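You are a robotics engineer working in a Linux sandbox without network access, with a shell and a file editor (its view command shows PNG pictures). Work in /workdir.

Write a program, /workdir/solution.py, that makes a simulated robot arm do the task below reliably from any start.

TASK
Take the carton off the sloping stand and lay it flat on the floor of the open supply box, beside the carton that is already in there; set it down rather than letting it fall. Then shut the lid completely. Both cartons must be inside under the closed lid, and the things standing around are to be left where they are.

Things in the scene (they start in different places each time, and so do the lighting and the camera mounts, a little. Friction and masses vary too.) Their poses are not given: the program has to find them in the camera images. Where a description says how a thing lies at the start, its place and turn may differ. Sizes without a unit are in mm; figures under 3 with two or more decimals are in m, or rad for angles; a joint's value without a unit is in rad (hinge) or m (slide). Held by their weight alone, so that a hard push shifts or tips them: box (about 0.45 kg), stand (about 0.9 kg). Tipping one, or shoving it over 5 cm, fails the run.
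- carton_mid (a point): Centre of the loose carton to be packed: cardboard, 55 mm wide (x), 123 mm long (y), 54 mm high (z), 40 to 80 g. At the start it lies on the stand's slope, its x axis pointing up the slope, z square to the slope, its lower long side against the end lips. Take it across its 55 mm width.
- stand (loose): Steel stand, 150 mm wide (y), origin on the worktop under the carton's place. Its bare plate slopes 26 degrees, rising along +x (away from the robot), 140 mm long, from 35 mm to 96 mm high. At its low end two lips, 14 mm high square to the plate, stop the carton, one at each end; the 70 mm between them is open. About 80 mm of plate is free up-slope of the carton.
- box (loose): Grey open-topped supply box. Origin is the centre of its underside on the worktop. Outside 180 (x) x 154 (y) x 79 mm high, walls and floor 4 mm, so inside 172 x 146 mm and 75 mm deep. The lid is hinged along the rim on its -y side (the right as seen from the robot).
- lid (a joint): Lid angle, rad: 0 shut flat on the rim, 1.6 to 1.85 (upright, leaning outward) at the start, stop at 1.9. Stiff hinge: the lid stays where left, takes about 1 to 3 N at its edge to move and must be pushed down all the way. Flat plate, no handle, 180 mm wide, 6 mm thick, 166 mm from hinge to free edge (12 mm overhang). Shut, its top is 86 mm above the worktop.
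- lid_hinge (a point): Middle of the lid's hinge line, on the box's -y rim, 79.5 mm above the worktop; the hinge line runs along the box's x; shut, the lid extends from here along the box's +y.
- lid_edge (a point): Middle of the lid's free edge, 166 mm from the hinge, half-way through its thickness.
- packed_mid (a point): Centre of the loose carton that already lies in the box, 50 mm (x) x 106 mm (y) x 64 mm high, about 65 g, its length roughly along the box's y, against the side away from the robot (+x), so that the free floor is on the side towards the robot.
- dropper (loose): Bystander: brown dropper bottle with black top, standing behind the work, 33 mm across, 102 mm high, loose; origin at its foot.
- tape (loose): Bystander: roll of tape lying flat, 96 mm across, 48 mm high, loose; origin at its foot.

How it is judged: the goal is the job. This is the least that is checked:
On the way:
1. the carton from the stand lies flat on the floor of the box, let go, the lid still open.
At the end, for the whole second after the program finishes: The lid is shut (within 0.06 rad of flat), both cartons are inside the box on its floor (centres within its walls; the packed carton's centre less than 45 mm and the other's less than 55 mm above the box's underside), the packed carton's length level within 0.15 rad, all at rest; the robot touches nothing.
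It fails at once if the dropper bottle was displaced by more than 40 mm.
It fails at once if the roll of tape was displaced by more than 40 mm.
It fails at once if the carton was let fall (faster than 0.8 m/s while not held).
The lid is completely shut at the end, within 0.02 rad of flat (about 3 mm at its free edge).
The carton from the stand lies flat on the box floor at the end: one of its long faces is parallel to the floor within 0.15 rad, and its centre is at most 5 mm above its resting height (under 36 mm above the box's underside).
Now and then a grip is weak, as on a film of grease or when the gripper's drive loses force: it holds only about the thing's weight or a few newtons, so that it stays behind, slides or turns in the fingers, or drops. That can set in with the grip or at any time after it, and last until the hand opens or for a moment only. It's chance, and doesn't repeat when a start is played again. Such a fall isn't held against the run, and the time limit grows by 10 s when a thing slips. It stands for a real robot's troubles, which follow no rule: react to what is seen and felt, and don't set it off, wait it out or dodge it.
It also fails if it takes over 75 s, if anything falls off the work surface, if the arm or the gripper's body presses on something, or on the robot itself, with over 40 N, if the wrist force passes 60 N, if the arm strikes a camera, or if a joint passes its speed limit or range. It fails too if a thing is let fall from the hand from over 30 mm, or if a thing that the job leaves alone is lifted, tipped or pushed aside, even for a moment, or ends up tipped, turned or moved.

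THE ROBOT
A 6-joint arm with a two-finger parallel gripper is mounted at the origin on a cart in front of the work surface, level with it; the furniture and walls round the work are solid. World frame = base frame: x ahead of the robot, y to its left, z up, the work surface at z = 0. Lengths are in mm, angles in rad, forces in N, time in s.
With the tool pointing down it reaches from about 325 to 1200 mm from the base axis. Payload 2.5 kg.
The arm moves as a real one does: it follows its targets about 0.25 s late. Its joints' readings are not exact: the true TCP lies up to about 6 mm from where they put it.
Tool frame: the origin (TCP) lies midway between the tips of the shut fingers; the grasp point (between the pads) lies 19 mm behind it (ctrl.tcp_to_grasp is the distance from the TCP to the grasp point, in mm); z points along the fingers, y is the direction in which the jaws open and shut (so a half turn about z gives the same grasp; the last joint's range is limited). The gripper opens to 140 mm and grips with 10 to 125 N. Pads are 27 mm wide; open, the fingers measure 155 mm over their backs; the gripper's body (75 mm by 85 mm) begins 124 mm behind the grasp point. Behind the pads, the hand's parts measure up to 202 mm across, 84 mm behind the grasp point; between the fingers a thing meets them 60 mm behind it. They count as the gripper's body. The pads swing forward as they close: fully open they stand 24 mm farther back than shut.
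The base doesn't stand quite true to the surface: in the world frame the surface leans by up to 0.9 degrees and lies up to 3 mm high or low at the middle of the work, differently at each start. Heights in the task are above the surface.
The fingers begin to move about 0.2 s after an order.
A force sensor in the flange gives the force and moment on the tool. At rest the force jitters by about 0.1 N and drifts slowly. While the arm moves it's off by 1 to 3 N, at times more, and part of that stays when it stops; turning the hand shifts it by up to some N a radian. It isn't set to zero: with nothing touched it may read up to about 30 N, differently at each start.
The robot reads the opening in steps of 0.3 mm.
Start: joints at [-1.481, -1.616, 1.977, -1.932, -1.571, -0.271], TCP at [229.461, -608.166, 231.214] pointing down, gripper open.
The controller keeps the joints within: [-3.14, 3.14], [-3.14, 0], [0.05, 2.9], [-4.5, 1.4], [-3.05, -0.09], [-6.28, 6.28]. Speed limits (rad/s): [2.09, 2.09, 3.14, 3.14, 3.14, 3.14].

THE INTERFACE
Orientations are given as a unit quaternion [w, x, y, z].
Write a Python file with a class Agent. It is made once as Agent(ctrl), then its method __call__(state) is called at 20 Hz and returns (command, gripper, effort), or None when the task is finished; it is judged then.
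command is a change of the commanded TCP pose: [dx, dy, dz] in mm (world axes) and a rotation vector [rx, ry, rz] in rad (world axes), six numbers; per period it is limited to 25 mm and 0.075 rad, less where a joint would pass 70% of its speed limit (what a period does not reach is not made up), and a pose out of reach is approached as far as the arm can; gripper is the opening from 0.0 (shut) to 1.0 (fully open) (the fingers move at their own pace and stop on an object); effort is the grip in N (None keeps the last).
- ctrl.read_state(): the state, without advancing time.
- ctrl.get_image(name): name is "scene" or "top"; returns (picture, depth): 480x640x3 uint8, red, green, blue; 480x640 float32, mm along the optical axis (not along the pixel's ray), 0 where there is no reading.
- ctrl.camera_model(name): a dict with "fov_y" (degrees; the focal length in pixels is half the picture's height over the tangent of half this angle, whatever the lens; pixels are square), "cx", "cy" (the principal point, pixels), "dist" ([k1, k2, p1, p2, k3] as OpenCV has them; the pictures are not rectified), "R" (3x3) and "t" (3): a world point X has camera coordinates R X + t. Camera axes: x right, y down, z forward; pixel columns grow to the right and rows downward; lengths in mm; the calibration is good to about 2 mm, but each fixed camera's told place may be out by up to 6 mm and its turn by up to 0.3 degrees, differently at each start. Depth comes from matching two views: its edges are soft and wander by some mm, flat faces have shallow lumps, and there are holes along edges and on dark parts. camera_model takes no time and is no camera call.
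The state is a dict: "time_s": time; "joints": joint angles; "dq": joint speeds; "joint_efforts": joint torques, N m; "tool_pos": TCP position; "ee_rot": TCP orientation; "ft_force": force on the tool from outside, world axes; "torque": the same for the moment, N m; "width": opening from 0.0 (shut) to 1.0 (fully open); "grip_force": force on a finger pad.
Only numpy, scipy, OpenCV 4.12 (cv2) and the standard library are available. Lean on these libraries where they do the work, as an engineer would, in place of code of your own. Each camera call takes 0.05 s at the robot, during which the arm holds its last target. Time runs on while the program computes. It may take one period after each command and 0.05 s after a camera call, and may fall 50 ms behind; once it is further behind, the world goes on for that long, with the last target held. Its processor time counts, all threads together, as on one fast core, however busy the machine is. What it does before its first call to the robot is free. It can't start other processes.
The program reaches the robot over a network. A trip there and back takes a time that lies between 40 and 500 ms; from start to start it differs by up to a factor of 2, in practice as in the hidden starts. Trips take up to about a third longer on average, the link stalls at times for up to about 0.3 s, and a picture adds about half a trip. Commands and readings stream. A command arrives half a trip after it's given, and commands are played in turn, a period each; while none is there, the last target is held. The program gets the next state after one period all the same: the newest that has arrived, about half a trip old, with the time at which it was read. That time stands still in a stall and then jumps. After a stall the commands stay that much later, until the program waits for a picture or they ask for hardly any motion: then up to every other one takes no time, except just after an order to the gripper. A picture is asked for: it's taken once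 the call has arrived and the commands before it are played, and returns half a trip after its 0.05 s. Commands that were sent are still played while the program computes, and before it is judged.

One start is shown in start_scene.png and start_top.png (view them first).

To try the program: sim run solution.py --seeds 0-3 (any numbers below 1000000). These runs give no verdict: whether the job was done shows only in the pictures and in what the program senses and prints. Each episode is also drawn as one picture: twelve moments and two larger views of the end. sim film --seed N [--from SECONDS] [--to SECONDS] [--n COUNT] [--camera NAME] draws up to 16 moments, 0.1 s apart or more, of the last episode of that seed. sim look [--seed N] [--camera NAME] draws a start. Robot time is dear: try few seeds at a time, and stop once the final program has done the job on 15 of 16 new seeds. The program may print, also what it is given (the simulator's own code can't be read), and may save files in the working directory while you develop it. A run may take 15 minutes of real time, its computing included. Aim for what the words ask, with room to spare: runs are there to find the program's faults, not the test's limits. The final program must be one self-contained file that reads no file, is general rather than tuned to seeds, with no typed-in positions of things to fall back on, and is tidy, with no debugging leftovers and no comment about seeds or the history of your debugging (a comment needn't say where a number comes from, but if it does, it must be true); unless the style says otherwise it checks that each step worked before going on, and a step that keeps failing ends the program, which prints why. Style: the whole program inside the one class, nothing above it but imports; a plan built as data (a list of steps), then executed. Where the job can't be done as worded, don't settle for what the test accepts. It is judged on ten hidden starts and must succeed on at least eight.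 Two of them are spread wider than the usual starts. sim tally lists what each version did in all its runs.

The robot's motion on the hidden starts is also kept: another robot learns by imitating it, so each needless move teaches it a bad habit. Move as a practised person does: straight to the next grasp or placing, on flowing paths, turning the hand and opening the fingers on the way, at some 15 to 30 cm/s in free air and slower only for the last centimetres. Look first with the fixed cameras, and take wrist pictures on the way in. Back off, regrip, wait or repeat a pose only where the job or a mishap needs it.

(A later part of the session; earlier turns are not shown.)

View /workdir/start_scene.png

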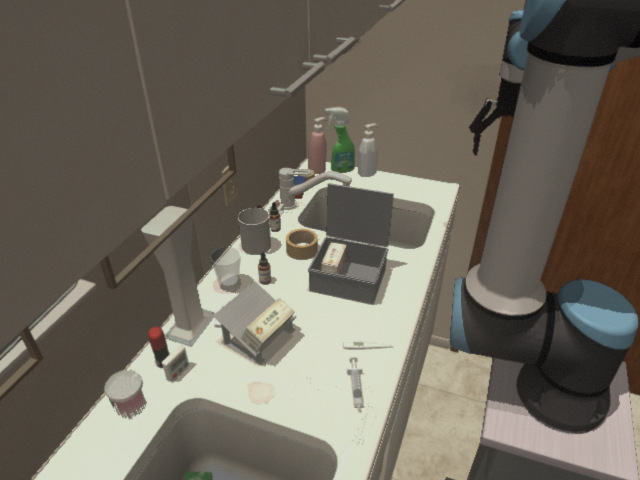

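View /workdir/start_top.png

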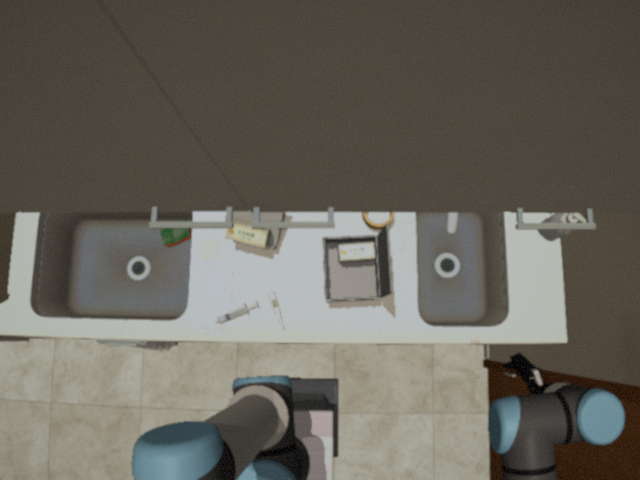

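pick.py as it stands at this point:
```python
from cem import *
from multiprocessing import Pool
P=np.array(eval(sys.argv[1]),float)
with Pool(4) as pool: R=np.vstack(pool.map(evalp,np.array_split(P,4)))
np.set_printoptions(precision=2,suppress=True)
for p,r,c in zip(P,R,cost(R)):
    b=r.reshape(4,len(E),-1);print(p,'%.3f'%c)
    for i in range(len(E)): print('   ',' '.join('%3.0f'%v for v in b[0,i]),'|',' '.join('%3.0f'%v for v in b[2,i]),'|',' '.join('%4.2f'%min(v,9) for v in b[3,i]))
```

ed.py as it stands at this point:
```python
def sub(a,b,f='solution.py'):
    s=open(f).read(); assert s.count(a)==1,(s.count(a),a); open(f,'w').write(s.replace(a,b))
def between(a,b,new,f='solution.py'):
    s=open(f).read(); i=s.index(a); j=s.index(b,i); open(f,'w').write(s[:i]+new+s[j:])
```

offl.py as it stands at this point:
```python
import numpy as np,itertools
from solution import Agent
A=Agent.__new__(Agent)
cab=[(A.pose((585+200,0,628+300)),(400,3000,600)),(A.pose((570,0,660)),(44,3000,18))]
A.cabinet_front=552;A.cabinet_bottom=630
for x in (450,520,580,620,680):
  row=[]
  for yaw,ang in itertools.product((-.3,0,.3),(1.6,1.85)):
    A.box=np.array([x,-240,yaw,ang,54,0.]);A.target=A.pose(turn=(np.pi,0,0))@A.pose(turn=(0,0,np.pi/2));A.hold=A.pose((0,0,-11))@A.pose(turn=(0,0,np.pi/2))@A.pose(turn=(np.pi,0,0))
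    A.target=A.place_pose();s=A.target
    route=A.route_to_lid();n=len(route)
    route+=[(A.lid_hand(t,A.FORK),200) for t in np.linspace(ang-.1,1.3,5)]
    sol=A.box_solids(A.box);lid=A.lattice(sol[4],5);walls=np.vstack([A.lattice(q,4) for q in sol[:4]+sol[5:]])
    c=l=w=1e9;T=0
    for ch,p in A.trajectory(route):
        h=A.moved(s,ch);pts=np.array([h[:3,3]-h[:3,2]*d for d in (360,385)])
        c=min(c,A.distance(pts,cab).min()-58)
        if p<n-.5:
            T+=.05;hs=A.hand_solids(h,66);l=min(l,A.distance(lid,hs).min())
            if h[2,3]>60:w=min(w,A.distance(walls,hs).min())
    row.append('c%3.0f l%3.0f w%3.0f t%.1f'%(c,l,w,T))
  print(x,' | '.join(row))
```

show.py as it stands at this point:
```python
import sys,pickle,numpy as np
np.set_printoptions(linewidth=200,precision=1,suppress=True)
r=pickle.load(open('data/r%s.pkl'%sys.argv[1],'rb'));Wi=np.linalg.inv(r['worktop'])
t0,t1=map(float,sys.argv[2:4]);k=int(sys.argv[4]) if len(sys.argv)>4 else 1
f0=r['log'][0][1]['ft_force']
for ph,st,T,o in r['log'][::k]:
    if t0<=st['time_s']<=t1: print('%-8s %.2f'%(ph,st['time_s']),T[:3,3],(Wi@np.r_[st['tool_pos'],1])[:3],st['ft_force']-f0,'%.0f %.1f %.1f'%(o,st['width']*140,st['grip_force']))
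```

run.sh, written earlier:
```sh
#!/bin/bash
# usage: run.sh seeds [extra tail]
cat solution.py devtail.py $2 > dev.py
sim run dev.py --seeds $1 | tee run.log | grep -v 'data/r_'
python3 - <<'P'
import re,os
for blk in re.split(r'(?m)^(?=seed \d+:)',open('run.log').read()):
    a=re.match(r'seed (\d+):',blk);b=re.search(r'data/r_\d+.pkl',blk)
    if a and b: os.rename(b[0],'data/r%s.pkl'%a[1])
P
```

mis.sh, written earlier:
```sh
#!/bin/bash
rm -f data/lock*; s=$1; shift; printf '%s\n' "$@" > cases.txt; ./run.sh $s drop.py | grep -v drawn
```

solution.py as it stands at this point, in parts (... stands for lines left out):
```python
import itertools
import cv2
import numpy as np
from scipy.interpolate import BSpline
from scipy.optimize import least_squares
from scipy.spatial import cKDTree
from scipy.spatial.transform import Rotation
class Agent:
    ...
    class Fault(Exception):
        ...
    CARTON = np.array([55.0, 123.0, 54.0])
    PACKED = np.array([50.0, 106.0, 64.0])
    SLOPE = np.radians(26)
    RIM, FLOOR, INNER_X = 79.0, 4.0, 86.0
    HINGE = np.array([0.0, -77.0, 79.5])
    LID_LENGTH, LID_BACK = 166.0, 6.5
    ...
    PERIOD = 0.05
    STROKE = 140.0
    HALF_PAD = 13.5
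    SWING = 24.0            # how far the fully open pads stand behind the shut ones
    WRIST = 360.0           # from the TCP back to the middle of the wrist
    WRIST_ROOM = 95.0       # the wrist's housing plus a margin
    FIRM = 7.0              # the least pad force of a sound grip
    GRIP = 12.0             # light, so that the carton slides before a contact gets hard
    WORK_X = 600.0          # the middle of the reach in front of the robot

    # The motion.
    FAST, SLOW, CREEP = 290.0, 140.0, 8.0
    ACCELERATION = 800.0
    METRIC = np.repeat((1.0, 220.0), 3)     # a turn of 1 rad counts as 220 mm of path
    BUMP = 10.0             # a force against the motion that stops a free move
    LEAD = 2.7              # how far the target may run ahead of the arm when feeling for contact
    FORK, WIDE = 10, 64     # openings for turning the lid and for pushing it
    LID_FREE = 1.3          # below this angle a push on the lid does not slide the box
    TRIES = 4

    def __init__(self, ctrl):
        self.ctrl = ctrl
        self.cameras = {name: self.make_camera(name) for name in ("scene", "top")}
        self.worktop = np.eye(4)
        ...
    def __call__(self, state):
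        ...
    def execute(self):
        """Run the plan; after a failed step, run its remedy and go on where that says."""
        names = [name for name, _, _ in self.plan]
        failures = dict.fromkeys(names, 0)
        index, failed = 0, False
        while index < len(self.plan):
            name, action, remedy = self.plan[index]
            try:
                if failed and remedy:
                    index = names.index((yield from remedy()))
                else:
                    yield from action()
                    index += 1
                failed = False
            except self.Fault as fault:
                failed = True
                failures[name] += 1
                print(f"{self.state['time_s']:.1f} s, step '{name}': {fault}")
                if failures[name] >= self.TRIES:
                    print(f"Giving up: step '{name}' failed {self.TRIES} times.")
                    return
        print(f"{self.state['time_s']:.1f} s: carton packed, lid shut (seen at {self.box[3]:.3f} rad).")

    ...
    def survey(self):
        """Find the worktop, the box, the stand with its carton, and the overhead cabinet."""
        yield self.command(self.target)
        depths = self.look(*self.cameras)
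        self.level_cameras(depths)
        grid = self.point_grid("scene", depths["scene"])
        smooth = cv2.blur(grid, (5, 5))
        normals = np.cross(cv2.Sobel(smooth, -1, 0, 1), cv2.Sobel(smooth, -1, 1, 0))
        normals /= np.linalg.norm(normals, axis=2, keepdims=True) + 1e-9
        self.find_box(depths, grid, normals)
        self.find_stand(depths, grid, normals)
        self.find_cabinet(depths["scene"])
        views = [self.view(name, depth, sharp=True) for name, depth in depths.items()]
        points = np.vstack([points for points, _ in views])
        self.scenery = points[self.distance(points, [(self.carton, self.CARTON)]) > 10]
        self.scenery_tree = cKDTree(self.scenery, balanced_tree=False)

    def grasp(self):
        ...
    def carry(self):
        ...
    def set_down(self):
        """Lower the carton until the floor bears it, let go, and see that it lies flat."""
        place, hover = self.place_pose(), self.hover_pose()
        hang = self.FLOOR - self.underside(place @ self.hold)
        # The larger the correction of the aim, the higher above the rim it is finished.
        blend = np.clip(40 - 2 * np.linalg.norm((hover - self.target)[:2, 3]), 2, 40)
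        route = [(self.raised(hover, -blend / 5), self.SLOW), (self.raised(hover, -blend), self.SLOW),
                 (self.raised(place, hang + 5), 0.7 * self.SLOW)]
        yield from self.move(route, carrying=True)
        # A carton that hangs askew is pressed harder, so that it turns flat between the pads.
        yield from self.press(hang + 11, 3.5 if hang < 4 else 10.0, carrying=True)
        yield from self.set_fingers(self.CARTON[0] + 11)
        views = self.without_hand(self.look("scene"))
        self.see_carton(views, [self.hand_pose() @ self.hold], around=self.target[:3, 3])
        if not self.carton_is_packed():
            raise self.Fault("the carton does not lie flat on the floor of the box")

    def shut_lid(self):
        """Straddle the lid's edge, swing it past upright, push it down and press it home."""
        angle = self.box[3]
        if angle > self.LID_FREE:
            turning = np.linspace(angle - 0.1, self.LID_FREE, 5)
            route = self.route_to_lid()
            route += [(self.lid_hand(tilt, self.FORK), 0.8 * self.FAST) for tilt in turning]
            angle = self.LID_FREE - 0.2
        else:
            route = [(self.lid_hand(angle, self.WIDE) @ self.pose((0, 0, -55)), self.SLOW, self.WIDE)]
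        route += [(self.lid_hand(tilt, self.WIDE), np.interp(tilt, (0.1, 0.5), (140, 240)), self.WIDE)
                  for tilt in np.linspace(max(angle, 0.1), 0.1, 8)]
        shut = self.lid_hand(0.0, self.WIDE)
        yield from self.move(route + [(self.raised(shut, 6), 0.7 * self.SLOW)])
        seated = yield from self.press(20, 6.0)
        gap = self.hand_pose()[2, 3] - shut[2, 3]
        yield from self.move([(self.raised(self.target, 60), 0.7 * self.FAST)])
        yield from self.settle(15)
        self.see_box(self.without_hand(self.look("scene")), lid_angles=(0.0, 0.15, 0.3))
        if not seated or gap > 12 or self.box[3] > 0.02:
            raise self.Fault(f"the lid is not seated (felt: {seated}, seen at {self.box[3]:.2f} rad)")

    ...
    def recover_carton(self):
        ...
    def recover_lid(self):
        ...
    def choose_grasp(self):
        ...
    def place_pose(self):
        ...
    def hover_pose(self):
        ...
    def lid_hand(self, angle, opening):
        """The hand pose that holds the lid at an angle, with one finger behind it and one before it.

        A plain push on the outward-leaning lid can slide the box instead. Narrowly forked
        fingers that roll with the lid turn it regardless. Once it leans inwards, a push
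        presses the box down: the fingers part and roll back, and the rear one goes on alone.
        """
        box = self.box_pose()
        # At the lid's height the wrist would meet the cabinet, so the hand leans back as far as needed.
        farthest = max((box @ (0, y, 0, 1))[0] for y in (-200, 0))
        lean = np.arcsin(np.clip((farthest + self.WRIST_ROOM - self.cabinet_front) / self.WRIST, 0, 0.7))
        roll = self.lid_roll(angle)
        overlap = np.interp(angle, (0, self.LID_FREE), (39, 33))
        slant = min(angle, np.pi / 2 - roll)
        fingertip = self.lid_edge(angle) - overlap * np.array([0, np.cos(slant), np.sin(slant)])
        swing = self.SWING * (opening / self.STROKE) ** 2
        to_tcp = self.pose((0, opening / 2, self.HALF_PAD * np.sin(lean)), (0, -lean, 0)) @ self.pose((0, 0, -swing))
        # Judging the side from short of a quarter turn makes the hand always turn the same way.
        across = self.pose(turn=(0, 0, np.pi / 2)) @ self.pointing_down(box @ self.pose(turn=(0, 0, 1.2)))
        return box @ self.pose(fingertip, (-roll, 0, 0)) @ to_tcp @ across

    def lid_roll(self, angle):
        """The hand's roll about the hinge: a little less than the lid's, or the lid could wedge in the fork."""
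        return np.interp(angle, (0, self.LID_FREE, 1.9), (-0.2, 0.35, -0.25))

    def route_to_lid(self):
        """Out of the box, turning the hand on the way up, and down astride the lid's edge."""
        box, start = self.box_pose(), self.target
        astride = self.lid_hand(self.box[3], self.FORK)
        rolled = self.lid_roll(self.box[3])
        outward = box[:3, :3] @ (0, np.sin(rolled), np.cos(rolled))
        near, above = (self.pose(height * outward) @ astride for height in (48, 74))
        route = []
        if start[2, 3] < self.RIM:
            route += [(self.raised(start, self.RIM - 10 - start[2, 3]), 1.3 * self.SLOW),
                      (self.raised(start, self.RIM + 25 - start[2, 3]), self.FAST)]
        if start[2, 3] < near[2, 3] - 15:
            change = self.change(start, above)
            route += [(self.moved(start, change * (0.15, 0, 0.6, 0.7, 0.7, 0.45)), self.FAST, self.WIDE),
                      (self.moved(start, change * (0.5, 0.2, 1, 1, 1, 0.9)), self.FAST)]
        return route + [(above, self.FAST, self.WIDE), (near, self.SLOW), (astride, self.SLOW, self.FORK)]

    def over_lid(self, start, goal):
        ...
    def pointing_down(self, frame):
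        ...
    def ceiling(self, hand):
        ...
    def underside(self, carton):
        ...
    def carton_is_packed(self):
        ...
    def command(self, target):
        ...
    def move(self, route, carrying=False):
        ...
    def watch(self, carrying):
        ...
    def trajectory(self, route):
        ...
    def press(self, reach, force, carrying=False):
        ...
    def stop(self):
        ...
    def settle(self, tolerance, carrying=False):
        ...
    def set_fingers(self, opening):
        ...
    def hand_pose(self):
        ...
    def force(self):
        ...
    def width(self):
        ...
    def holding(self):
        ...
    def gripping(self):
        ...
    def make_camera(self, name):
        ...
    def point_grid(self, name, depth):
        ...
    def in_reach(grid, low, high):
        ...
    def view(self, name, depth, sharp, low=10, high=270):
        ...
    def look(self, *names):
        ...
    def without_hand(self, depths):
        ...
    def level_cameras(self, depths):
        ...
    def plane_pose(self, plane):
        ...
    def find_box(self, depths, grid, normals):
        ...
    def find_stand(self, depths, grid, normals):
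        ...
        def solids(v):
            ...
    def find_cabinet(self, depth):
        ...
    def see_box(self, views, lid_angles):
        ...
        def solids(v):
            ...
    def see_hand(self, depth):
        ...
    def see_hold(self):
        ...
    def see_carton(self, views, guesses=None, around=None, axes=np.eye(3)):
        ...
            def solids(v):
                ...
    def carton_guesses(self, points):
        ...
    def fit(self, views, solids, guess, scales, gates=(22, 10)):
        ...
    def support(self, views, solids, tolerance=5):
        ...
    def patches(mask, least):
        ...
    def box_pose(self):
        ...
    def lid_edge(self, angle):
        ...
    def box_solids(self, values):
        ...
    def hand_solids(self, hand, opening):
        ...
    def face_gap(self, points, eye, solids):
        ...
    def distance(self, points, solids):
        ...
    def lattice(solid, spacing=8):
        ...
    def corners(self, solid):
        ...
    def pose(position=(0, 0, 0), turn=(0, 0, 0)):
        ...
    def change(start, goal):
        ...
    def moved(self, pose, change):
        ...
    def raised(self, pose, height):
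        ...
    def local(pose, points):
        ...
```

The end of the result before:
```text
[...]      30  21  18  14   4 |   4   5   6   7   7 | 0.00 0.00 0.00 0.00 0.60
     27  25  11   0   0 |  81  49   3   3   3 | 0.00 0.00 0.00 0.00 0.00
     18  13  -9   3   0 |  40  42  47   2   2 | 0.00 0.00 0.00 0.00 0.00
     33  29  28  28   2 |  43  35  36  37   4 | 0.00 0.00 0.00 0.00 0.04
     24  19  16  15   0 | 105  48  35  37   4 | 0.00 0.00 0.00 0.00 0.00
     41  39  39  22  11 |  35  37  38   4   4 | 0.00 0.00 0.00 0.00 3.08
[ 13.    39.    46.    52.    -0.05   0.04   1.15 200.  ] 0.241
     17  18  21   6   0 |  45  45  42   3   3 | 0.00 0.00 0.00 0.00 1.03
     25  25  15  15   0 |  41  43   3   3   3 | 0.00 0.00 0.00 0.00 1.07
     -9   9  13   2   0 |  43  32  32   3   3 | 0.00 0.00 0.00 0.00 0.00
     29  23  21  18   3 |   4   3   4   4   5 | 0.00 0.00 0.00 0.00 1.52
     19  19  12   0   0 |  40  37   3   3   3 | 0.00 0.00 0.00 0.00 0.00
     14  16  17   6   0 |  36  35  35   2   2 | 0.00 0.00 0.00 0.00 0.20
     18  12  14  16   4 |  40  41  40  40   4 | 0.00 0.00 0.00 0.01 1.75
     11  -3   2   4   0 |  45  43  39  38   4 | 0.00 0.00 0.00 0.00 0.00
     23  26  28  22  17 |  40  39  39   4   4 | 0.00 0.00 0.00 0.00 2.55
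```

```bash
cd /workdir && sed -i 's/for height in (48, 74)/for height in (56, 86)/' v4.py && OMP_NUM_THREADS=1 python3 pick.py "[(12,39,39,49,-.02,.05,1.15,170),(11.5,39,39,49,-.02,.05,1.15,200),(11,39,39,49,-.02,.04,1.15,200),(12,39,39,49,0,.05,1.2,200),(11,39,39,49,-.04,.03,1.15,200),(11,38,38,50,-.02,.02,1.2,200),(11,39,39,49,-.02,.04,1.15,140),(10.5,39,39,49,-.03,.02,1.15,200)]"
```

```text
[ 12.    39.    39.    49.    -0.02   0.05   1.15 170.  ] 0.122
     24  24  24  11   0 |  15  14  13   3   2 | 0.01 0.01 0.03 0.00 0.03
     35  35  35  22   0 |  16  16  11   3   3 | 0.03 0.03 0.00 0.02 1.39
     13  10   9   3   0 |  39  20  13   3   3 | 0.00 0.00 0.00 0.00 0.00
     31  21  20  18   1 |  10   3   3   4   4 | 0.00 0.00 0.00 0.01 2.15
     18  18  13   2   0 |  26  24   3   3   3 | 0.00 0.00 0.00 0.00 0.00
     22  21  21   5   0 |  10   9   8   2   2 | 0.00 0.00 0.01 0.00 0.00
     23  23  22  22   3 |  24  16  16  15   4 | 0.02 0.02 0.02 0.03 5.35
     16  14  11   9   0 |  69  53  33  21   3 | 0.00 0.00 0.00 0.00 0.00
     36  35  35  36  14 |  14  13  13  11   4 | 0.02 0.03 0.05 0.10 7.14
[ 11.5   39.    39.    49.    -0.02   0.05   1.15 200.  ] 0.121
     22  22  22  11   0 |  16  15  13   3   2 | 0.01 0.01 0.02 0.00 0.06
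     33  33  33  21   0 |  17  18   9   3   3 | 0.03 0.03 0.00 0.02 1.21
     12   9   7   3   0 |  41  23  14   3   3 | 0.00 0.00 0.00 0.00 0.00
     30  21  19  18   2 |   6   3   3   4   4 | 0.00 0.01 0.00 0.02 1.90
     16  16  12   1   0 |  28  25   3   3   3 | 0.00 0.00 0.00 0.00 0.00
     21  19  19   7   0 |  11  10   8   2   2 | 0.00 0.00 0.00 0.00 0.00
     22  21  20  20   4 |  20  18  17  16   4 | 0.01 0.01 0.01 0.02 4.10
     14  13  10   8   0 |  79  59  38  23   3 | 0.00 0.00 0.00 0.00 0.00
     35  33  33  34  15 |  15  14  14  10   4 | 0.01 0.03 0.04 0.11 5.34
[ 11.    39.    39.    49.    -0.02   0.04   1.15 200.  ] 0.118
     21  21  20  11   0 |  16  16  13   3   2 | 0.01 0.01 0.01 0.01 0.08
     32  32  29  19   0 |  18  18   3   3   3 | 0.03 0.03 0.00 0.01 1.20
     12   8   6   3   0 |  42  24  14   3   3 | 0.00 0.00 0.00 0.00 0.00
     28  21  20  18   3 |   3   3   3   4   5 | 0.00 0.00 0.00 0.02 1.86
     15  15  12   1   0 |  29  26   4   3   3 | 0.00 0.00 0.00 0.00 0.00
     19  18  18   7   0 |  11  10   8   2   2 | 0.00 0.00 0.00 0.00 0.00
     21  19  19  19   4 |  20  18  18  17   4 | 0.01 0.01 0.01 0.01 4.01
     13  13  10   7   0 |  84  62  40  24   3 | 0.00 0.00 0.00 0.00 0.00
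     33  32  32  33  15 |  16  15  14  11   4 | 0.01 0.03 0.04 0.08 5.09
[ 12.    39.    39.    49.     0.     0.05   1.2  200.  ] 0.132
     24  23  23  11   0 |  18  18  16   3   2 | 0.01 0.01 0.03 0.00 0.01
     35  35  34  21   0 |  21  21  15   3   3 | 0.03 0.03 0.00 0.02 1.22
     13  10   8   3   0 |  36  19  14   3   3 | 0.00 0.00 0.00 0.00 0.00
     31  22  19  17   0 |  10   3   3   4   4 | 0.00 0.00 0.00 0.02 1.67
     18  18  12   2   0 |  33  30   3   3   3 | 0.00 0.00 0.00 0.00 0.00
     21  21  21   6   0 |  12  11   9   2   2 | 0.00 0.00 0.01 0.00 0.00
     23  22  22  22   2 |  22  19  19  18   4 | 0.02 0.02 0.02 0.03 3.20
     12  13  11   9   0 |  69  52  33  23   3 | 0.00 0.00 0.00 0.00 0.00
     35  35  35  35  13 |  17  16  15  13   4 | 0.02 0.03 0.05 0.11 4.82
[ 11.    39.    39.    49.    -0.04   0.03   1.15 200.  ] 0.127
     23  23  23  11   0 |  16  16  15   3   2 | 0.01 0.01 0.02 0.01 1.16
     35  35  34  20   0 |  19  19  15   3   3 | 0.03 0.03 0.00 0.01 1.16
     13  10   8   3   0 |  36  19  13   3   3 | 0.00 0.00 0.00 0.00 0.00
     28  21  20  18   2 |   3   3   3   4   4 | 0.00 0.00 0.00 0.02 1.74
     17  17  12   1   0 |  30  27   3   3   3 | 0.00 0.00 0.00 0.00 0.01
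     22  21  21   8   0 |  11  10   9   2   2 | 0.00 0.00 0.01 0.00 0.14
     23  22  22  22   5 |  21  18  17  17   4 | 0.02 0.02 0.02 0.03 3.49
      0  13  11   9   0 |  74  55  34  21   3 | 0.00 0.00 0.00 0.00 0.00
     36  35  35  36  17 |  16  15  15  14   4 | 0.02 0.03 0.04 0.07 3.93
[ 11.    38.    38.    50.    -0.02   0.02   1.2  200.  ] 0.128
     24  23  23  15   0 |  17  17  15   3   2 | 0.02 0.03 0.05 0.02 0.89
     35  34  35  31   0 |  20  20  22   3   3 | 0.05 0.07 0.04 0.01 1.26
     12  10   9   6   0 |  26  15  12   3   3 | 0.00 0.00 0.00 0.00 0.00
     29  24  23  20   1 |   3   3   3   4   4 | 0.00 0.00 0.02 0.02 1.80
     17  17  12   6   0 |  31  30   3   3   3 | 0.01 0.02 0.00 0.02 0.07
     21  21  21   8   0 |  11  11  10   2   2 | 0.01 0.01 0.03 0.00 0.06
     23  22  22  22   4 |  20  18  18  17   4 | 0.04 0.04 0.04 0.06 3.88
     14  13  11   9   0 |  58  45  28  20   3 | 0.00 0.00 0.00 0.00 0.10
     35  35  35  35  16 |  15  15  14  14   4 | 0.04 0.05 0.07 0.22 4.47
[ 11.    39.    39.    49.    -0.02   0.04   1.15 140.  ] 0.121
     20  20  20  12   0 |  13  12  11   3   2 | 0.01 0.01 0.02 0.00 0.01
     31  31  31  21   0 |  13  13  10   3   3 | 0.04 0.06 0.00 0.00 1.62
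     12   8   6   4   0 |  55  32  17   3   3 | 0.00 0.00 0.00 0.00 0.00
     27  21  21  20   3 |   8   3   3   3   5 | 0.00 0.00 0.00 0.01 2.76
     14  14  13   3   0 |  23  20  12   3   3 | 0.00 0.00 0.00 0.00 0.00
     19  18  18   4   0 |   9   8   7   2   2 | 0.00 0.00 0.01 0.00 0.00
     20  19  18  18   4 |  24  16  15  14   4 | 0.01 0.01 0.01 0.01 7.91
     11  14  11   7   0 |  89  71  48  27   3 | 0.00 0.00 0.00 0.00 0.00
     33  32  31  32  13 |  14  12  11  10   4 | 0.01 0.03 0.06 0.22 9.00
[ 10.5   39.    39.    49.    -0.03   0.02   1.15 200.  ] 0.129
     22  22  21  11   0 |  18  18  16   3   3 | 0.01 0.01 0.02 0.01 1.34
     33  33  32  20   0 |  21  21  16   3   3 | 0.03 0.03 0.00 0.01 1.17
     12   9   7   3   0 |  35  20  13   3   3 | 0.00 0.00 0.00 0.00 0.00
     29  21  20  18   3 |   5   3   3   4   5 | 0.00 0.00 0.00 0.02 1.79
     15  15  12   1   0 |  34  30   5   3   3 | 0.00 0.00 0.00 0.00 0.00
     20  19  19   8   0 |  12  11   9   2   2 | 0.00 0.00 0.01 0.00 0.19
     21  20  20  20   4 |  21  20  19  18   4 | 0.01 0.01 0.01 0.02 4.16
     12  13  10   8   0 |  78  57  37  23   3 | 0.00 0.00 0.00 0.00 0.00
     33  33  33  34  16 |  17  17  16  16   4 | 0.01 0.02 0.03 0.07 4.47
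```

```bash
cd /workdir && python3 - <<'E'
from ed import *
sub("FORK, WIDE = 10, 64 ","FORK, WIDE = 12, 64 ")
sub("LID_FREE = 1.3 ","LID_FREE = 1.2 ")
sub("(-0.2, 0.35, -0.25)","(-0.2, 0.35, -0.28)")
sub("np.interp(angle, (0, self.LID_FREE), (39, 33))","np.interp(angle, (self.LID_FREE, 1.9), (39, 49))")
sub("for height in (48, 74)","for height in (56, 86)")
sub("self.FORK), 0.8 * self.FAST) for","self.FORK), 0.7 * self.FAST) for")
E
python3 offl.py; ls -t data/r*.pkl | sed 's/data\/r//;s/.pkl//' | grep -v _ | xargs -n1 python3 chk.py 2>/dev/null | awk '/^[0-9]/{s=$1} /lidz/{for(i=1;i<=NF;i++) if($i=="lidz") l=$(i+1); h=$0; sub(/.*hold/,"",h); sub(/lidz.*/,"",h)} /placed/{printf "%s floor-pred %.1f pred %s lidz %s hold %s\n", s, $(NF-2)-$NF, $NF, l,h}'
```

```text
450 c 55 l 26 w 13 t2.5 | c 55 l 27 w 13 t2.6 | c 40 l 26 w 13 t2.5 | c 41 l 27 w 13 t2.6 | c 66 l 23 w 13 t2.5 | c 30 l 27 w 13 t2.6
520 c 54 l 27 w 13 t2.5 | c 54 l 27 w 13 t2.6 | c 35 l 27 w 13 t2.5 | c 39 l 27 w 13 t2.6 | c 66 l 24 w 13 t2.5 | c 36 l 27 w 13 t2.6
580 c 50 l 27 w 13 t2.5 | c 66 l 27 w 13 t2.6 | c 38 l 27 w 13 t2.5 | c 46 l 27 w 13 t2.6 | c 72 l 25 w 13 t2.6 | c 50 l 27 w 13 t2.6
620 c 51 l 27 w 13 t2.6 | c 66 l 27 w 13 t2.6 | c 44 l 27 w 13 t2.6 | c 54 l 27 w 13 t2.6 | c 71 l 25 w 13 t2.6 | c 68 l 27 w 13 t2.6
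680 c 50 l 27 w 13 t2.6 | c 59 l 27 w 13 t2.7 | c 54 l 27 w 13 t2.6 | c 61 l 27 w 13 t2.7 | c 61 l 25 w 13 t2.7 | c 65 l 27 w 13 t2.7
1008 floor-pred 3.4 pred 16.8 lidz -0.1 hold  [ -0.9  -3.2 -14.2] 
1007 floor-pred 8.2 pred 16.6 lidz -6.0 hold  [ -0.7  -1.  -14.4] 
3 floor-pred 3.8 pred 16.2 lidz -6.1 hold  [  0.5  -4.3 -14.8] 
4 floor-pred 3.5 pred 18.5 lidz -0.9 hold  [  2.9  -0.2 -12.5] 
10 floor-pred 2.2 pred 21.0 lidz -0.9 hold  [  3.2  -3.8 -10. ] 
25 floor-pred 4.3 pred 19.4 lidz -4.2 hold  [ -2.4   4.8 -11.6] 
1015 floor-pred 2.8 pred 21.9 lidz -2.9 hold  [ 2.1  4.8 -9.1] 
27 floor-pred 2.8 pred 16.8 lidz -5.8 hold  [ -3.1  -6.1 -14.2] 
28 floor-pred 2.4 pred 20.9 lidz -5.4 hold  [ -0.5  -3.  -10.1] 
26 floor-pred 68.1 pred 20.4 lidz -8.6 hold  [ 4.4  0.6 -8.6] 
26 floor-pred -1.2 pred 22.4 lidz -8.6 hold  [ 4.4  0.6 -8.6] 
22 floor-pred 14.3 pred 22.0 lidz -10.6 hold  [-0.1 -1.  -9. ] 
21 floor-pred 66.6 pred 16.0 lidz -9.2 hold  [ -1.1  -5.8 -15. ] 
23 floor-pred 80.8 pred 19.2 lidz -6.2 hold  [  0.2  -3.5 -11.8] 
19 floor-pred 2.5 pred 17.2 lidz -6.8 hold  [  2.2  -8.7 -13.8] 
20 floor-pred 1.4 pred 41.0 lidz -10.0 hold  [ 0.3  2.1 10. ] 
17 floor-pred -0.1 pred 21.5 lidz -4.4 hold  [ 1.3 -5.4 -9.5] 
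13 floor-pred 39.6 pred 73.8 lidz -7.7 hold  [15.9 -4.8 -2.3] 
13 floor-pred -9.8 pred 28.7 lidz -7.7 hold  [15.9 -4.8 -2.3] 
12 floor-pred 2.8 pred 25.3 lidz -9.1 hold  [ 1.7 -4.7 -5.7] 
14 floor-pred 0.3 pred 20.4 lidz -10.3 hold  [ 17.6  -5.  -10.6] 
11 floor-pred 4.6 pred 21.8 lidz -9.6 hold  [ 1.2  0.5 -9.2] 
9 floor-pred 2.6 pred 18.3 lidz -6.6 hold  [  0.6  -6.  -12.7] 
8 floor-pred 2.2 pred 16.1 lidz -8.5 hold  [  1.3  -7.1 -14.9] 
6 floor-pred 2.3 pred 17.7 lidz -6.6 hold  [  1.7  -7.8 -13.3] 
7 floor-pred 1.6 pred 20.7 lidz -7.8 hold  [  2.7  -2.6 -10.3] 
5 floor-pred 3.2 pred 17.3 lidz -8.9 hold  [  0.1  -5.3 -13.7] 
2 floor-pred 2.1 pred 19.4 lidz -5.0 hold  [ -1.8  -5.7 -11.6] 
1 floor-pred 2.2 pred 18.4 lidz -7.8 hold  [ -2.   -3.8 -12.6] 
0 floor-pred 1.0 pred 19.4 lidz -6.4 hold  [  4.8  -6.5 -11.6]
```

```bash
cd /workdir && python3 - <<'E'
from ed import *
sub("hang + 5)","hang + 8)")
sub("self.press(hang + 11,","self.press(hang + 14,")
E
cat > lf.py <<'E'
import pickle,sys,numpy as np
for s in sys.argv[1:]:
    r=pickle.load(open(f'/workdir/data/r{s}.pkl','rb'));L=[x for x in r['log'] if x[0]=='shut lid'];f0=L[0][1]['ft_force']
    F=np.array([[*(st['ft_force']-f0),st['grip_force']] for ph,st,T,o in L if st['width']*140<30])
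    print(s,'fork Fy',F[:,1].round().astype(int).tolist(),'\n   Fz',F[:,2].round().astype(int).tolist(),'grip %.1f'%F[:,3].max())
E
./run.sh 1008,10,1007; python3 chk.py 1008 10 1007; python3 lf.py 1008 10 1007
```

```text
seed 1008: ran (18.45 s, 0.27 s of it while the program computed)
  peaks (forces smoothed over 0.04 s; joint_speed as a share of its limit): {'wrist_N': 21.29, 'joint_speed': 0.41}
  printed:
    16.9 s: carton packed, lid shut (seen at -0.003 rad).
seed 10: ran (18.72 s, 0.27 s of it while the program computed)
  peaks (forces smoothed over 0.04 s; joint_speed as a share of its limit): {'wrist_N': 22.85, 'joint_speed': 0.41}
  printed:
    17.2 s: carton packed, lid shut (seen at -0.002 rad).
seed 1007: ran (19.47 s, 0.26 s of it while the program computed)
  peaks (forces smoothed over 0.04 s; joint_speed as a share of its limit): {'wrist_N': 27.19, 'joint_speed': 0.43}
  printed:
    18.0 s: carton packed, lid shut (seen at 0.007 rad).
seed 10 drawn, picture: /workdir/pics/film_78_10.png
seed 1007 drawn, picture: /workdir/pics/film_78_1007.png
seed 1008 drawn, picture: /workdir/pics/film_78_1008.png
3 run
1008 {'cab': 52, 'lid_sur': 181, 'lid_gra': 47, 'lid_car': 59, 'rim': 22, 'lid_set': 33, 'lid_over': 23} peak {'survey': 1, 'grasp': 3, 'carry': 3, 'set down': 20, 'shut lid': 22}
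   box [ 468.9 -290. ] moved [ 5.2 22.3] 0.003 lid 1.82 -> -0.003 hold [-21.9  -1.7 -14.8] lidz 0.1 [('survey', 0.4), ('grasp', 4.6), ('carry', 7.0), ('set down', 9.8), ('shut lid', 16.9)]
   placed [-30.7   2.1  33.1] tilt -0.01 0.05 floor tcp 20.0 pred 16.2
10 {'cab': 38, 'lid_sur': 212, 'lid_gra': 53, 'lid_car': 76, 'rim': 22, 'lid_set': 59, 'lid_over': 24} peak {'survey': 1, 'grasp': 3, 'carry': 4, 'set down': 25, 'shut lid': 21}
   box [ 482.7 -238.6] moved [-4.1 12.2] 0.005 lid 1.83 -> -0.002 hold [ 3.2 -4.7 -9.7] lidz -0.5 [('survey', 0.4), ('grasp', 4.7), ('carry', 6.9), ('set down', 9.9), ('shut lid', 17.2)]
   placed [-30.6   0.3  32.1] tilt 0.01 0.04 floor tcp 23.2 pred 21.3
1007 {'cab': 53, 'lid_sur': 343, 'lid_gra': 75, 'lid_car': 79, 'rim': 24, 'lid_set': 53, 'lid_over': 24} peak {'survey': 1, 'grasp': 3, 'carry': 3, 'set down': 27, 'shut lid': 14}
   box [ 633.1 -182.3] moved [2.6 6.2] 0.004 lid 1.81 -> 0.007 hold [ -1.   -1.5 -14.6] lidz -5.8 [('survey', 0.4), ('grasp', 4.8), ('carry', 6.8), ('set down', 9.5), ('shut lid', 18.0)]
   placed [-28.    0.   33.1] tilt -0.09 0.02 floor tcp 20.2 pred 16.4
1008 fork Fy [-1, -3, -3, -2, -3, -2, -2, -3, -2, -3, -2, -2, -3, -2, -1, -1, -2, -1, -1, -1, 1, 0] 
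   Fz [-1, 0, 2, 1, 1, 0, 0, 10, 16, 18, 15, 13, 9, 5, 2, 1, 2, 1, 2, 2, 1, 1] grip 9.5
10 fork Fy [-3, -6, -5, -4, -4, -4, -4, -4, -5, -4, -5, -5, -4, -5, -4, -3, -4, -4, -5, -4, -3, -2] 
   Fz [0, 0, 0, 0, 1, 1, 1, 1, 1, 2, 2, 2, 3, 2, 1, 1, 0, 1, 2, 2, 2, 2] grip 1.0
1007 fork Fy [-4, -8, -5, -5, -4, -4, -4, -4, -4, -3, -3, -3, -3, -3, -4, -3, -3, -2, -3, -3, -2, -2] 
   Fz [-2, 1, 0, 0, 1, 1, 1, 3, 1, 1, 1, 0, 0, 0, -1, 0, 0, 2, 1, 1, 0, 2] grip 2.2
```

```bash
cd /workdir && cat fake.py mis.sh; ./run.sh 25 fake.py; python3 chk.py 25; ./mis.sh 30 "y 15"; python3 chk.py 30
```

```text

Dev = Agent
class Agent(Dev):
    weak=True; hits=None
    def __call__(s,st):
        st=dict(st)
        if s.hits is None: s.hits={'c':2,'d':2,'l1':2,'l2':2}
        if s.weak and s.opening==0: st['grip_force']*=.1; s.closed=True
        if s.weak and s.opening>0 and getattr(s,'closed',0): s.weak=False; print('  reopened at %.1f'%st['time_s'])
        if hasattr(s,'box') and s.phase!='survey':
            q=s.local(s.box_pose(),s.hand_pose()[:3,3]);d=(s.target-s.hand_pose())[:3,3];d=d/max(1,np.linalg.norm(d));fw=d@s.box_pose()[:3,1]
            k={'c':s.phase=='carry' and q[1]<180,'d':s.phase=='set down' and q[2]<95,'l1':s.phase=='shut lid' and fw>.7 and q[1]>-70 and q[2]>190,'l2':s.phase=='shut lid' and fw>0 and q[1]>10 and q[2]<150 and d[2]<-.5}
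            for n,v in k.items():
                if v and s.hits[n]: s.hits[n]=0; st['ft_force']=st['ft_force']-16*d
        return Dev.__call__(s,st)
#!/bin/bash
rm -f data/lock*; s=$1; shift; printf '%s\n' "$@" > cases.txt; ./run.sh $s drop.py | grep -v drawn
seed 25: ran (28.97 s, 0.34 s of it while the program computed)
  peaks (forces smoothed over 0.04 s; joint_speed as a share of its limit): {'wrist_N': 21.58, 'joint_speed': 0.41}
  printed:
      reopened at 4.9
    6.8 s, step 'carry': the hand met something (15 N)
    9.7 s, step 'set down': the hand met something (16 N)
    17.7 s, step 'shut lid': the hand met something (15 N)
    22.1 s, step 'shut lid': the hand met something (16 N)
    27.5 s: carton packed, lid shut (seen at -0.001 rad).
seed 25 drawn, picture: /workdir/pics/film_79_25.png
1 run
25 {'cab': 58, 'lid_sur': 247, 'lid_gra': 81, 'lid_car': 56, 'rim': 9, 'lid_rem': -5, 'lid_set': 49, 'lid_over': 23} peak {'survey': 1, 'grasp': 3, 'carry': 16, 'remedy': 3, 'set down': 23, 'shut lid': 18}
   box [ 569.8 -276.9] moved [-3.1 -4.1] 0.038 lid 1.73 -> -0.001 hold [-0.2  4.  -3.8] lidz -2.4 [('survey', 0.4), ('grasp', 5.5), ('carry', 6.8), ('remedy', 7.4), ('carry', 9.0), ('set down', 9.7), ('remedy', 10.2), ('carry', 10.9), ('set down', 14.0), ('shut lid', 17.7), ('remedy', 19.5), ('shut lid', 22.1), ('remedy', 23.4), ('shut lid', 27.5)]
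   placed [-30.6   4.1 118.2] tilt 0.00 -0.01 floor tcp 88.1 pred 23.3
   placed [-24.3   1.2  32.2] tilt 0.03 0.06 floor tcp 27.8 pred 27.2
seed 30: ran (27.55 s, 0.37 s of it while the program computed)
  peaks (forces smoothed over 0.04 s; joint_speed as a share of its limit): {'wrist_N': 31.05, 'joint_speed': 0.45}
  printed:
    case y 15
      grasp [536.  11.  72.] up [0.44 0.   0.9 ] hand [ 0.44 -0.05 -0.9 ] [  5.   0. -13.] 106 False [0. 0. 0.]
    6.6 s, step 'carry': the carton slipped out of the fingers
      grasp [ 493. -250.   62.] up [ 0.05 -0.66  0.75] hand [ 0.02  0.13 -0.99] [  0.   7. -11.] 76 True [ 2.5 -0.5  0. ]
      hold [ 3.1 -0.5 -7.7] turn 0.56
    26.0 s: carton packed, lid shut (seen at -0.002 rad).
1 run
30 {'cab': 61, 'lid_sur': 223, 'lid_gra': 37, 'lid_car': 37, 'rim': -2, 'lid_rem': 71, 'lid_set': 66, 'lid_over': 22} peak {'survey': 1, 'grasp': 3, 'carry': 4, 'remedy': 2, 'set down': 30, 'shut lid': 21}
   box [ 519.2 -261.5] moved [2.  9.7] 0.022 lid 1.80 -> -0.002 hold [ 3.1 -0.5 -7.7] lidz -4.8 [('survey', 0.5), ('grasp', 4.6), ('carry', 6.6), ('remedy', 7.9), ('grasp', 11.0), ('carry', 12.7), ('set down', 17.7), ('shut lid', 26.0)]
   placed [-17.   12.6  33. ] tilt -0.03 -0.08 floor tcp 21.4 pred 23.3
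```

```bash
cd /workdir && sed -n '20,52p;156,196p' solution.py; sed -n '/def lid_hand/,/def over_lid/p' solution.py; awk 'length>120' solution.py; cat mont.py
```

View /workdir/pics/film_78_1008.png

```text
        """A step did not work; the message says why."""

    # The things.
    CARTON = np.array([55.0, 123.0, 54.0])
    PACKED = np.array([50.0, 106.0, 64.0])
    SLOPE = np.radians(26)
    RIM, FLOOR, INNER_X = 79.0, 4.0, 86.0
    HINGE = np.array([0.0, -77.0, 79.5])
    LID_LENGTH, LID_BACK = 166.0, 6.5

    # The robot.
    PERIOD = 0.05
    STROKE = 140.0
    HALF_PAD = 13.5
    SWING = 24.0            # how far the fully open pads stand behind the shut ones
    WRIST = 360.0           # from the TCP back to the middle of the wrist
    WRIST_ROOM = 95.0       # the wrist's housing plus a margin
    FIRM = 7.0              # the least pad force of a sound grip
    GRIP = 12.0             # light, so that the carton slides before a contact gets hard
    WORK_X = 600.0          # the middle of the reach in front of the robot

    # The motion.
    FAST, SLOW, CREEP = 290.0, 140.0, 8.0
    ACCELERATION = 800.0
    METRIC = np.repeat((1.0, 220.0), 3)     # a turn of 1 rad counts as 220 mm of path
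    BUMP = 10.0             # a force against the motion that stops a free move
    LEAD = 2.7              # how far the target may run ahead of the arm when feeling for contact
    FORK, WIDE = 12, 64     # openings for turning the lid and for pushing it
    LID_FREE = 1.2          # below this angle a push on the lid does not slide the box
    TRIES = 4

    def __init__(self, ctrl):
        self.ctrl = ctrl

    def set_down(self):
        """Lower the carton until the floor bears it, let go, and see that it lies flat."""
        place, hover = self.place_pose(), self.hover_pose()
        hang = self.FLOOR - self.underside(place @ self.hold)
        # The larger the correction of the aim, the higher above the rim it is finished.
        blend = np.clip(40 - 2 * np.linalg.norm((hover - self.target)[:2, 3]), 2, 40)
        route = [(self.raised(hover, -blend / 5), self.SLOW), (self.raised(hover, -blend), self.SLOW),
                 (self.raised(place, hang + 8), 0.7 * self.SLOW)]
        yield from self.move(route, carrying=True)
        # A carton that hangs askew is pressed harder, so that it turns flat between the pads.
        yield from self.press(hang + 14, 3.5 if hang < 4 else 10.0, carrying=True)
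        yield from self.set_fingers(self.CARTON[0] + 11)
        views = self.without_hand(self.look("scene"))
        self.see_carton(views, [self.hand_pose() @ self.hold], around=self.target[:3, 3])
        if not self.carton_is_packed():
            raise self.Fault("the carton does not lie flat on the floor of the box")

    def shut_lid(self):
        """Straddle the lid's edge, swing it past upright, push it down and press it home."""
        angle = self.box[3]
        if angle > self.LID_FREE:
            turning = np.linspace(angle - 0.1, self.LID_FREE, 5)
            route = self.route_to_lid()
            route += [(self.lid_hand(tilt, self.FORK), 0.7 * self.FAST) for tilt in turning]
            angle = self.LID_FREE - 0.2
        else:
            route = [(self.lid_hand(angle, self.WIDE) @ self.pose((0, 0, -55)), self.SLOW, self.WIDE)]
        route += [(self.lid_hand(tilt, self.WIDE), np.interp(tilt, (0.1, 0.5), (140, 240)), self.WIDE)
                  for tilt in np.linspace(max(angle, 0.1), 0.1, 8)]
        shut = self.lid_hand(0.0, self.WIDE)
        yield from self.move(route + [(self.raised(shut, 6), 0.7 * self.SLOW)])
        seated = yield from self.press(20, 6.0)
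        gap = self.hand_pose()[2, 3] - shut[2, 3]
        yield from self.move([(self.raised(self.target, 60), 0.7 * self.FAST)])
        yield from self.settle(15)
        self.see_box(self.without_hand(self.look("scene")), lid_angles=(0.0, 0.15, 0.3))
        if not seated or gap > 12 or self.box[3] > 0.02:
            raise self.Fault(f"the lid is not seated (felt: {seated}, seen at {self.box[3]:.2f} rad)")

    # --------------------------------------------------------------- remedies
    def lid_hand(self, angle, opening):
        """The hand pose that holds the lid at an angle, with one finger behind it and one before it.

        A plain push on the outward-leaning lid can slide the box instead. Narrowly forked
        fingers that roll with the lid turn it regardless. Once it leans inwards, a push
        presses the box down: the fingers part and roll back, and the rear one goes on alone.
        """
        box = self.box_pose()
        # At the lid's height the wrist would meet the cabinet, so the hand leans back as far as needed.
        farthest = max((box @ (0, y, 0, 1))[0] for y in (-200, 0))
        lean = np.arcsin(np.clip((farthest + self.WRIST_ROOM - self.cabinet_front) / self.WRIST, 0, 0.7))
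        roll = self.lid_roll(angle)
        overlap = np.interp(angle, (self.LID_FREE, 1.9), (39, 49))
        slant = min(angle, np.pi / 2 - roll)
        fingertip = self.lid_edge(angle) - overlap * np.array([0, np.cos(slant), np.sin(slant)])
        swing = self.SWING * (opening / self.STROKE) ** 2
        to_tcp = self.pose((0, opening / 2, self.HALF_PAD * np.sin(lean)), (0, -lean, 0)) @ self.pose((0, 0, -swing))
        # Judging the side from short of a quarter turn makes the hand always turn the same way.
        across = self.pose(turn=(0, 0, np.pi / 2)) @ self.pointing_down(box @ self.pose(turn=(0, 0, 1.2)))
        return box @ self.pose(fingertip, (-roll, 0, 0)) @ to_tcp @ across

    def lid_roll(self, angle):
        """The hand's roll about the hinge: a little less than the lid's, or the lid could wedge in the fork."""
        return np.interp(angle, (0, self.LID_FREE, 1.9), (-0.2, 0.35, -0.28))

    def route_to_lid(self):
        """Out of the box, turning the hand on the way up, and down astride the lid's edge."""
        box, start = self.box_pose(), self.target
        astride = self.lid_hand(self.box[3], self.FORK)
        rolled = self.lid_roll(self.box[3])
        outward = box[:3, :3] @ (0, np.sin(rolled), np.cos(rolled))
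        near, above = (self.pose(height * outward) @ astride for height in (56, 86))
        route = []
        if start[2, 3] < self.RIM:
            route += [(self.raised(start, self.RIM - 10 - start[2, 3]), 1.3 * self.SLOW),
                      (self.raised(start, self.RIM + 25 - start[2, 3]), self.FAST)]
        if start[2, 3] < near[2, 3] - 15:
            change = self.change(start, above)
            route += [(self.moved(start, change * (0.15, 0, 0.6, 0.7, 0.7, 0.45)), self.FAST, self.WIDE),
                      (self.moved(start, change * (0.5, 0.2, 1, 1, 1, 0.9)), self.FAST)]
        return route + [(above, self.FAST, self.WIDE), (near, self.SLOW), (astride, self.SLOW, self.FORK)]

    def over_lid(self, start, goal):
import glob,cv2,numpy as np,sys
for name,seeds in(('a',range(1000,1008)),('b',range(1008,1016))):
    rows=[]
    for s in seeds:
        im=cv2.imread(sorted(glob.glob('pics/film_*_%d.png'%s))[-1])
        t=lambda i:cv2.resize(im[i//4*225:i//4*225+225,i%4*300:i%4*300+300][75:185,95:215],(300,275),interpolation=cv2.INTER_CUBIC)
        e=cv2.resize(im[675:,600:][150:370,190:430],(300,275),interpolation=cv2.INTER_CUBIC)
        x=np.hstack([t(0),t(7),e]);cv2.putText(x,str(s),(5,20),0,.7,(0,255,0),2);rows.append(x)
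    cv2.imwrite('pics/%s.png'%name,np.vstack([np.hstack(rows[i:i+2]) for i in range(0,8,2)]))
```

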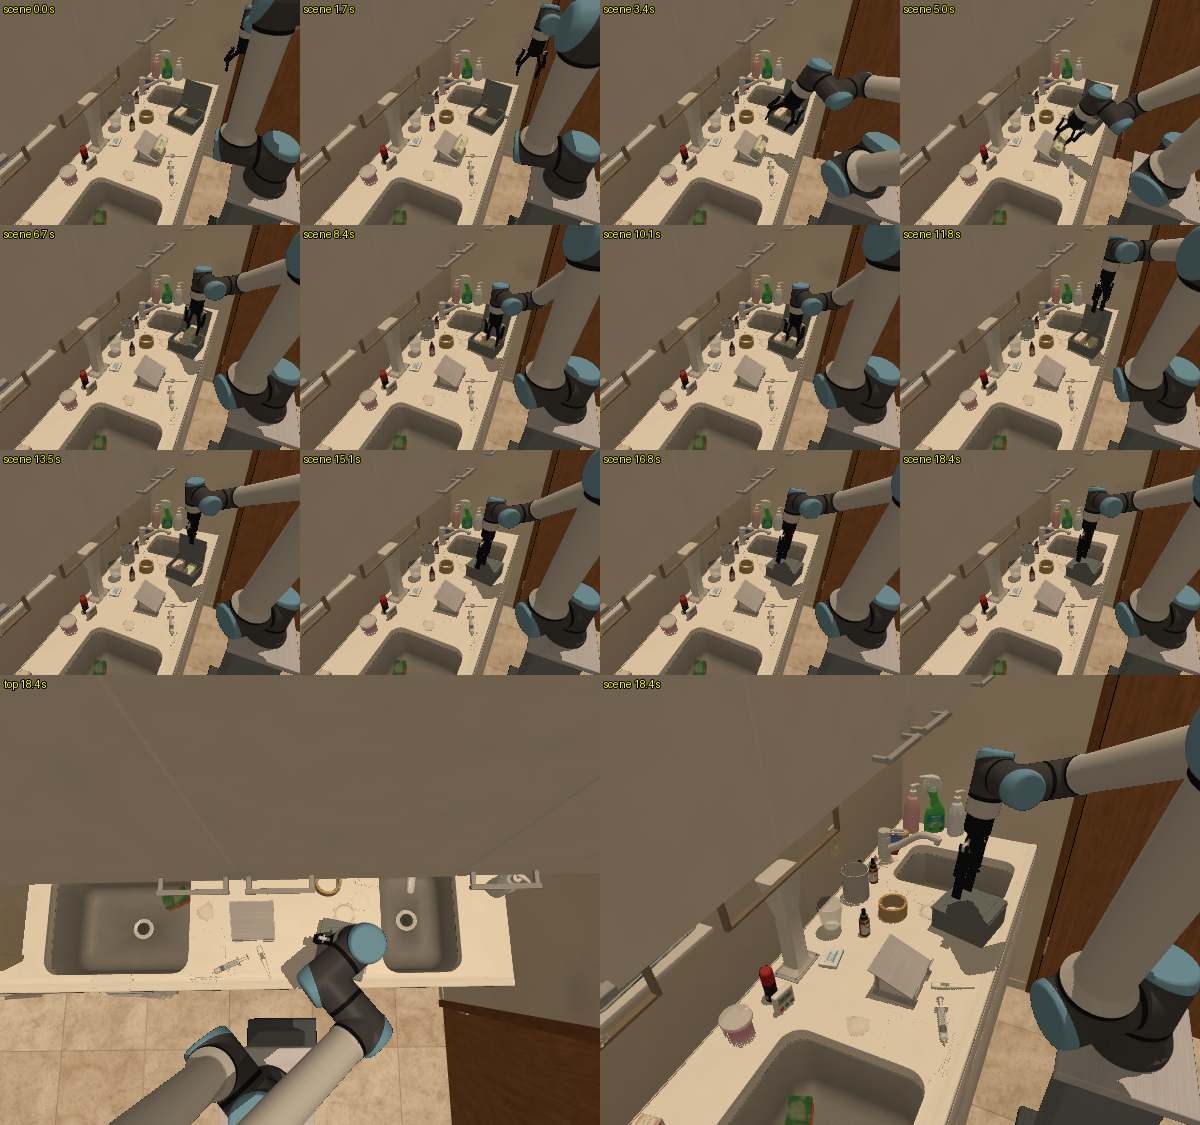

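```bash
cd /workdir && python3 show.py 1008 4.0 4.1; python3 - <<'E'
from ed import *
sub("""        print(f"{self.state['time_s']:.1f} s: carton packed, lid shut (seen at {self.box[3]:.3f} rad).")""",
"""        shift = np.linalg.norm(self.box[:2] - self.box_origin)
        print(f"Done: carton packed, lid seen at {self.box[3]:.3f} rad, box shifted by about {shift:.0f} mm.")""")
sub("""        self.find_stand(depths, grid, normals)
""","""        self.box_origin = self.box[:2].copy()
        self.find_stand(depths, grid, normals)
""")
sub('''"""The hand's roll about the hinge: a little less than the lid's, or the lid could wedge in the fork."""''',
'''"""The hand's roll about the hinge; while forked it turns a little less than the lid, so as not to wedge it."""''')
E
awk 'length>120' solution.py; sim run solution.py --seeds 2000-2007
```

```text
grasp    4.03 [539.2  18.   62.6] [525.9  16.5  91.5] [0.3 0.6 0.7] 0 106.0 0.0
grasp    4.08 [538.9  18.   63.2] [528.7  16.8  85.6] [ 1.2 -0.6  1.1] 0 106.0 0.0
seed 2000: ran (19.87 s, 0.25 s of it while the program computed)
  peaks (forces smoothed over 0.04 s; joint_speed as a share of its limit): {'wrist_N': 27.13, 'joint_speed': 0.41}
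  printed:
    Done: carton packed, lid seen at -0.002 rad, box shifted by about 9 mm.
seed 2001: ran (21.23 s, 0.25 s of it while the program computed)
  peaks (forces smoothed over 0.04 s; joint_speed as a share of its limit): {'wrist_N': 17.58, 'joint_speed': 0.4}
  printed:
    Done: carton packed, lid seen at 0.007 rad, box shifted by about 9 mm.
seed 2002: ran (20.52 s, 0.23 s of it while the program computed)
  peaks (forces smoothed over 0.04 s; joint_speed as a share of its limit): {'wrist_N': 31.4, 'joint_speed': 0.37}
  printed:
    Done: carton packed, lid seen at -0.005 rad, box shifted by about 5 mm.
seed 2003: ran (18.12 s, 0.24 s of it while the program computed)
  peaks (forces smoothed over 0.04 s; joint_speed as a share of its limit): {'wrist_N': 24.52, 'joint_speed': 0.39}
  printed:
    Done: carton packed, lid seen at -0.000 rad, box shifted by about 6 mm.
seed 2004: ran (18.17 s, 0.22 s of it while the program computed)
  peaks (forces smoothed over 0.04 s; joint_speed as a share of its limit): {'wrist_N': 28.21, 'joint_speed': 0.4}
  printed:
    Done: carton packed, lid seen at -0.015 rad, box shifted by about 5 mm.
seed 2005: ran (18.7 s, 0.22 s of it while the program computed)
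  peaks (forces smoothed over 0.04 s; joint_speed as a share of its limit): {'wrist_N': 21.8, 'joint_speed': 0.41}
  printed:
    Done: carton packed, lid seen at -0.007 rad, box shifted by about 13 mm.
seed 2006: stopped at 13.77 s: the force at the wrist passed 60 N (13.77 s, 0.24 s of it while the program computed)
  peaks (forces smoothed over 0.04 s; joint_speed as a share of its limit): {'wrist_N': 62.36, 'joint_speed': 0.51}
seed 2007: ran (19.7 s, 0.25 s of it while the program computed)
  peaks (forces smoothed over 0.04 s; joint_speed as a share of its limit): {'wrist_N': 26.65, 'joint_speed': 0.39}
  printed:
    Done: carton packed, lid seen at -0.007 rad, box shifted by about 12 mm.
seed 2000 drawn, picture: /workdir/pics/film_88_2000.png
seed 2001 drawn, picture: /workdir/pics/film_88_2001.png
seed 2002 drawn, picture: /workdir/pics/film_88_2002.png
seed 2003 drawn, picture: /workdir/pics/film_88_2003.png
seed 2004 drawn, picture: /workdir/pics/film_88_2004.png
seed 2005 drawn, picture: /workdir/pics/film_88_2005.png
seed 2006 drawn, picture: /workdir/pics/film_88_2006.png
seed 2007 drawn, picture: /workdir/pics/film_88_2007.png
8 run
```

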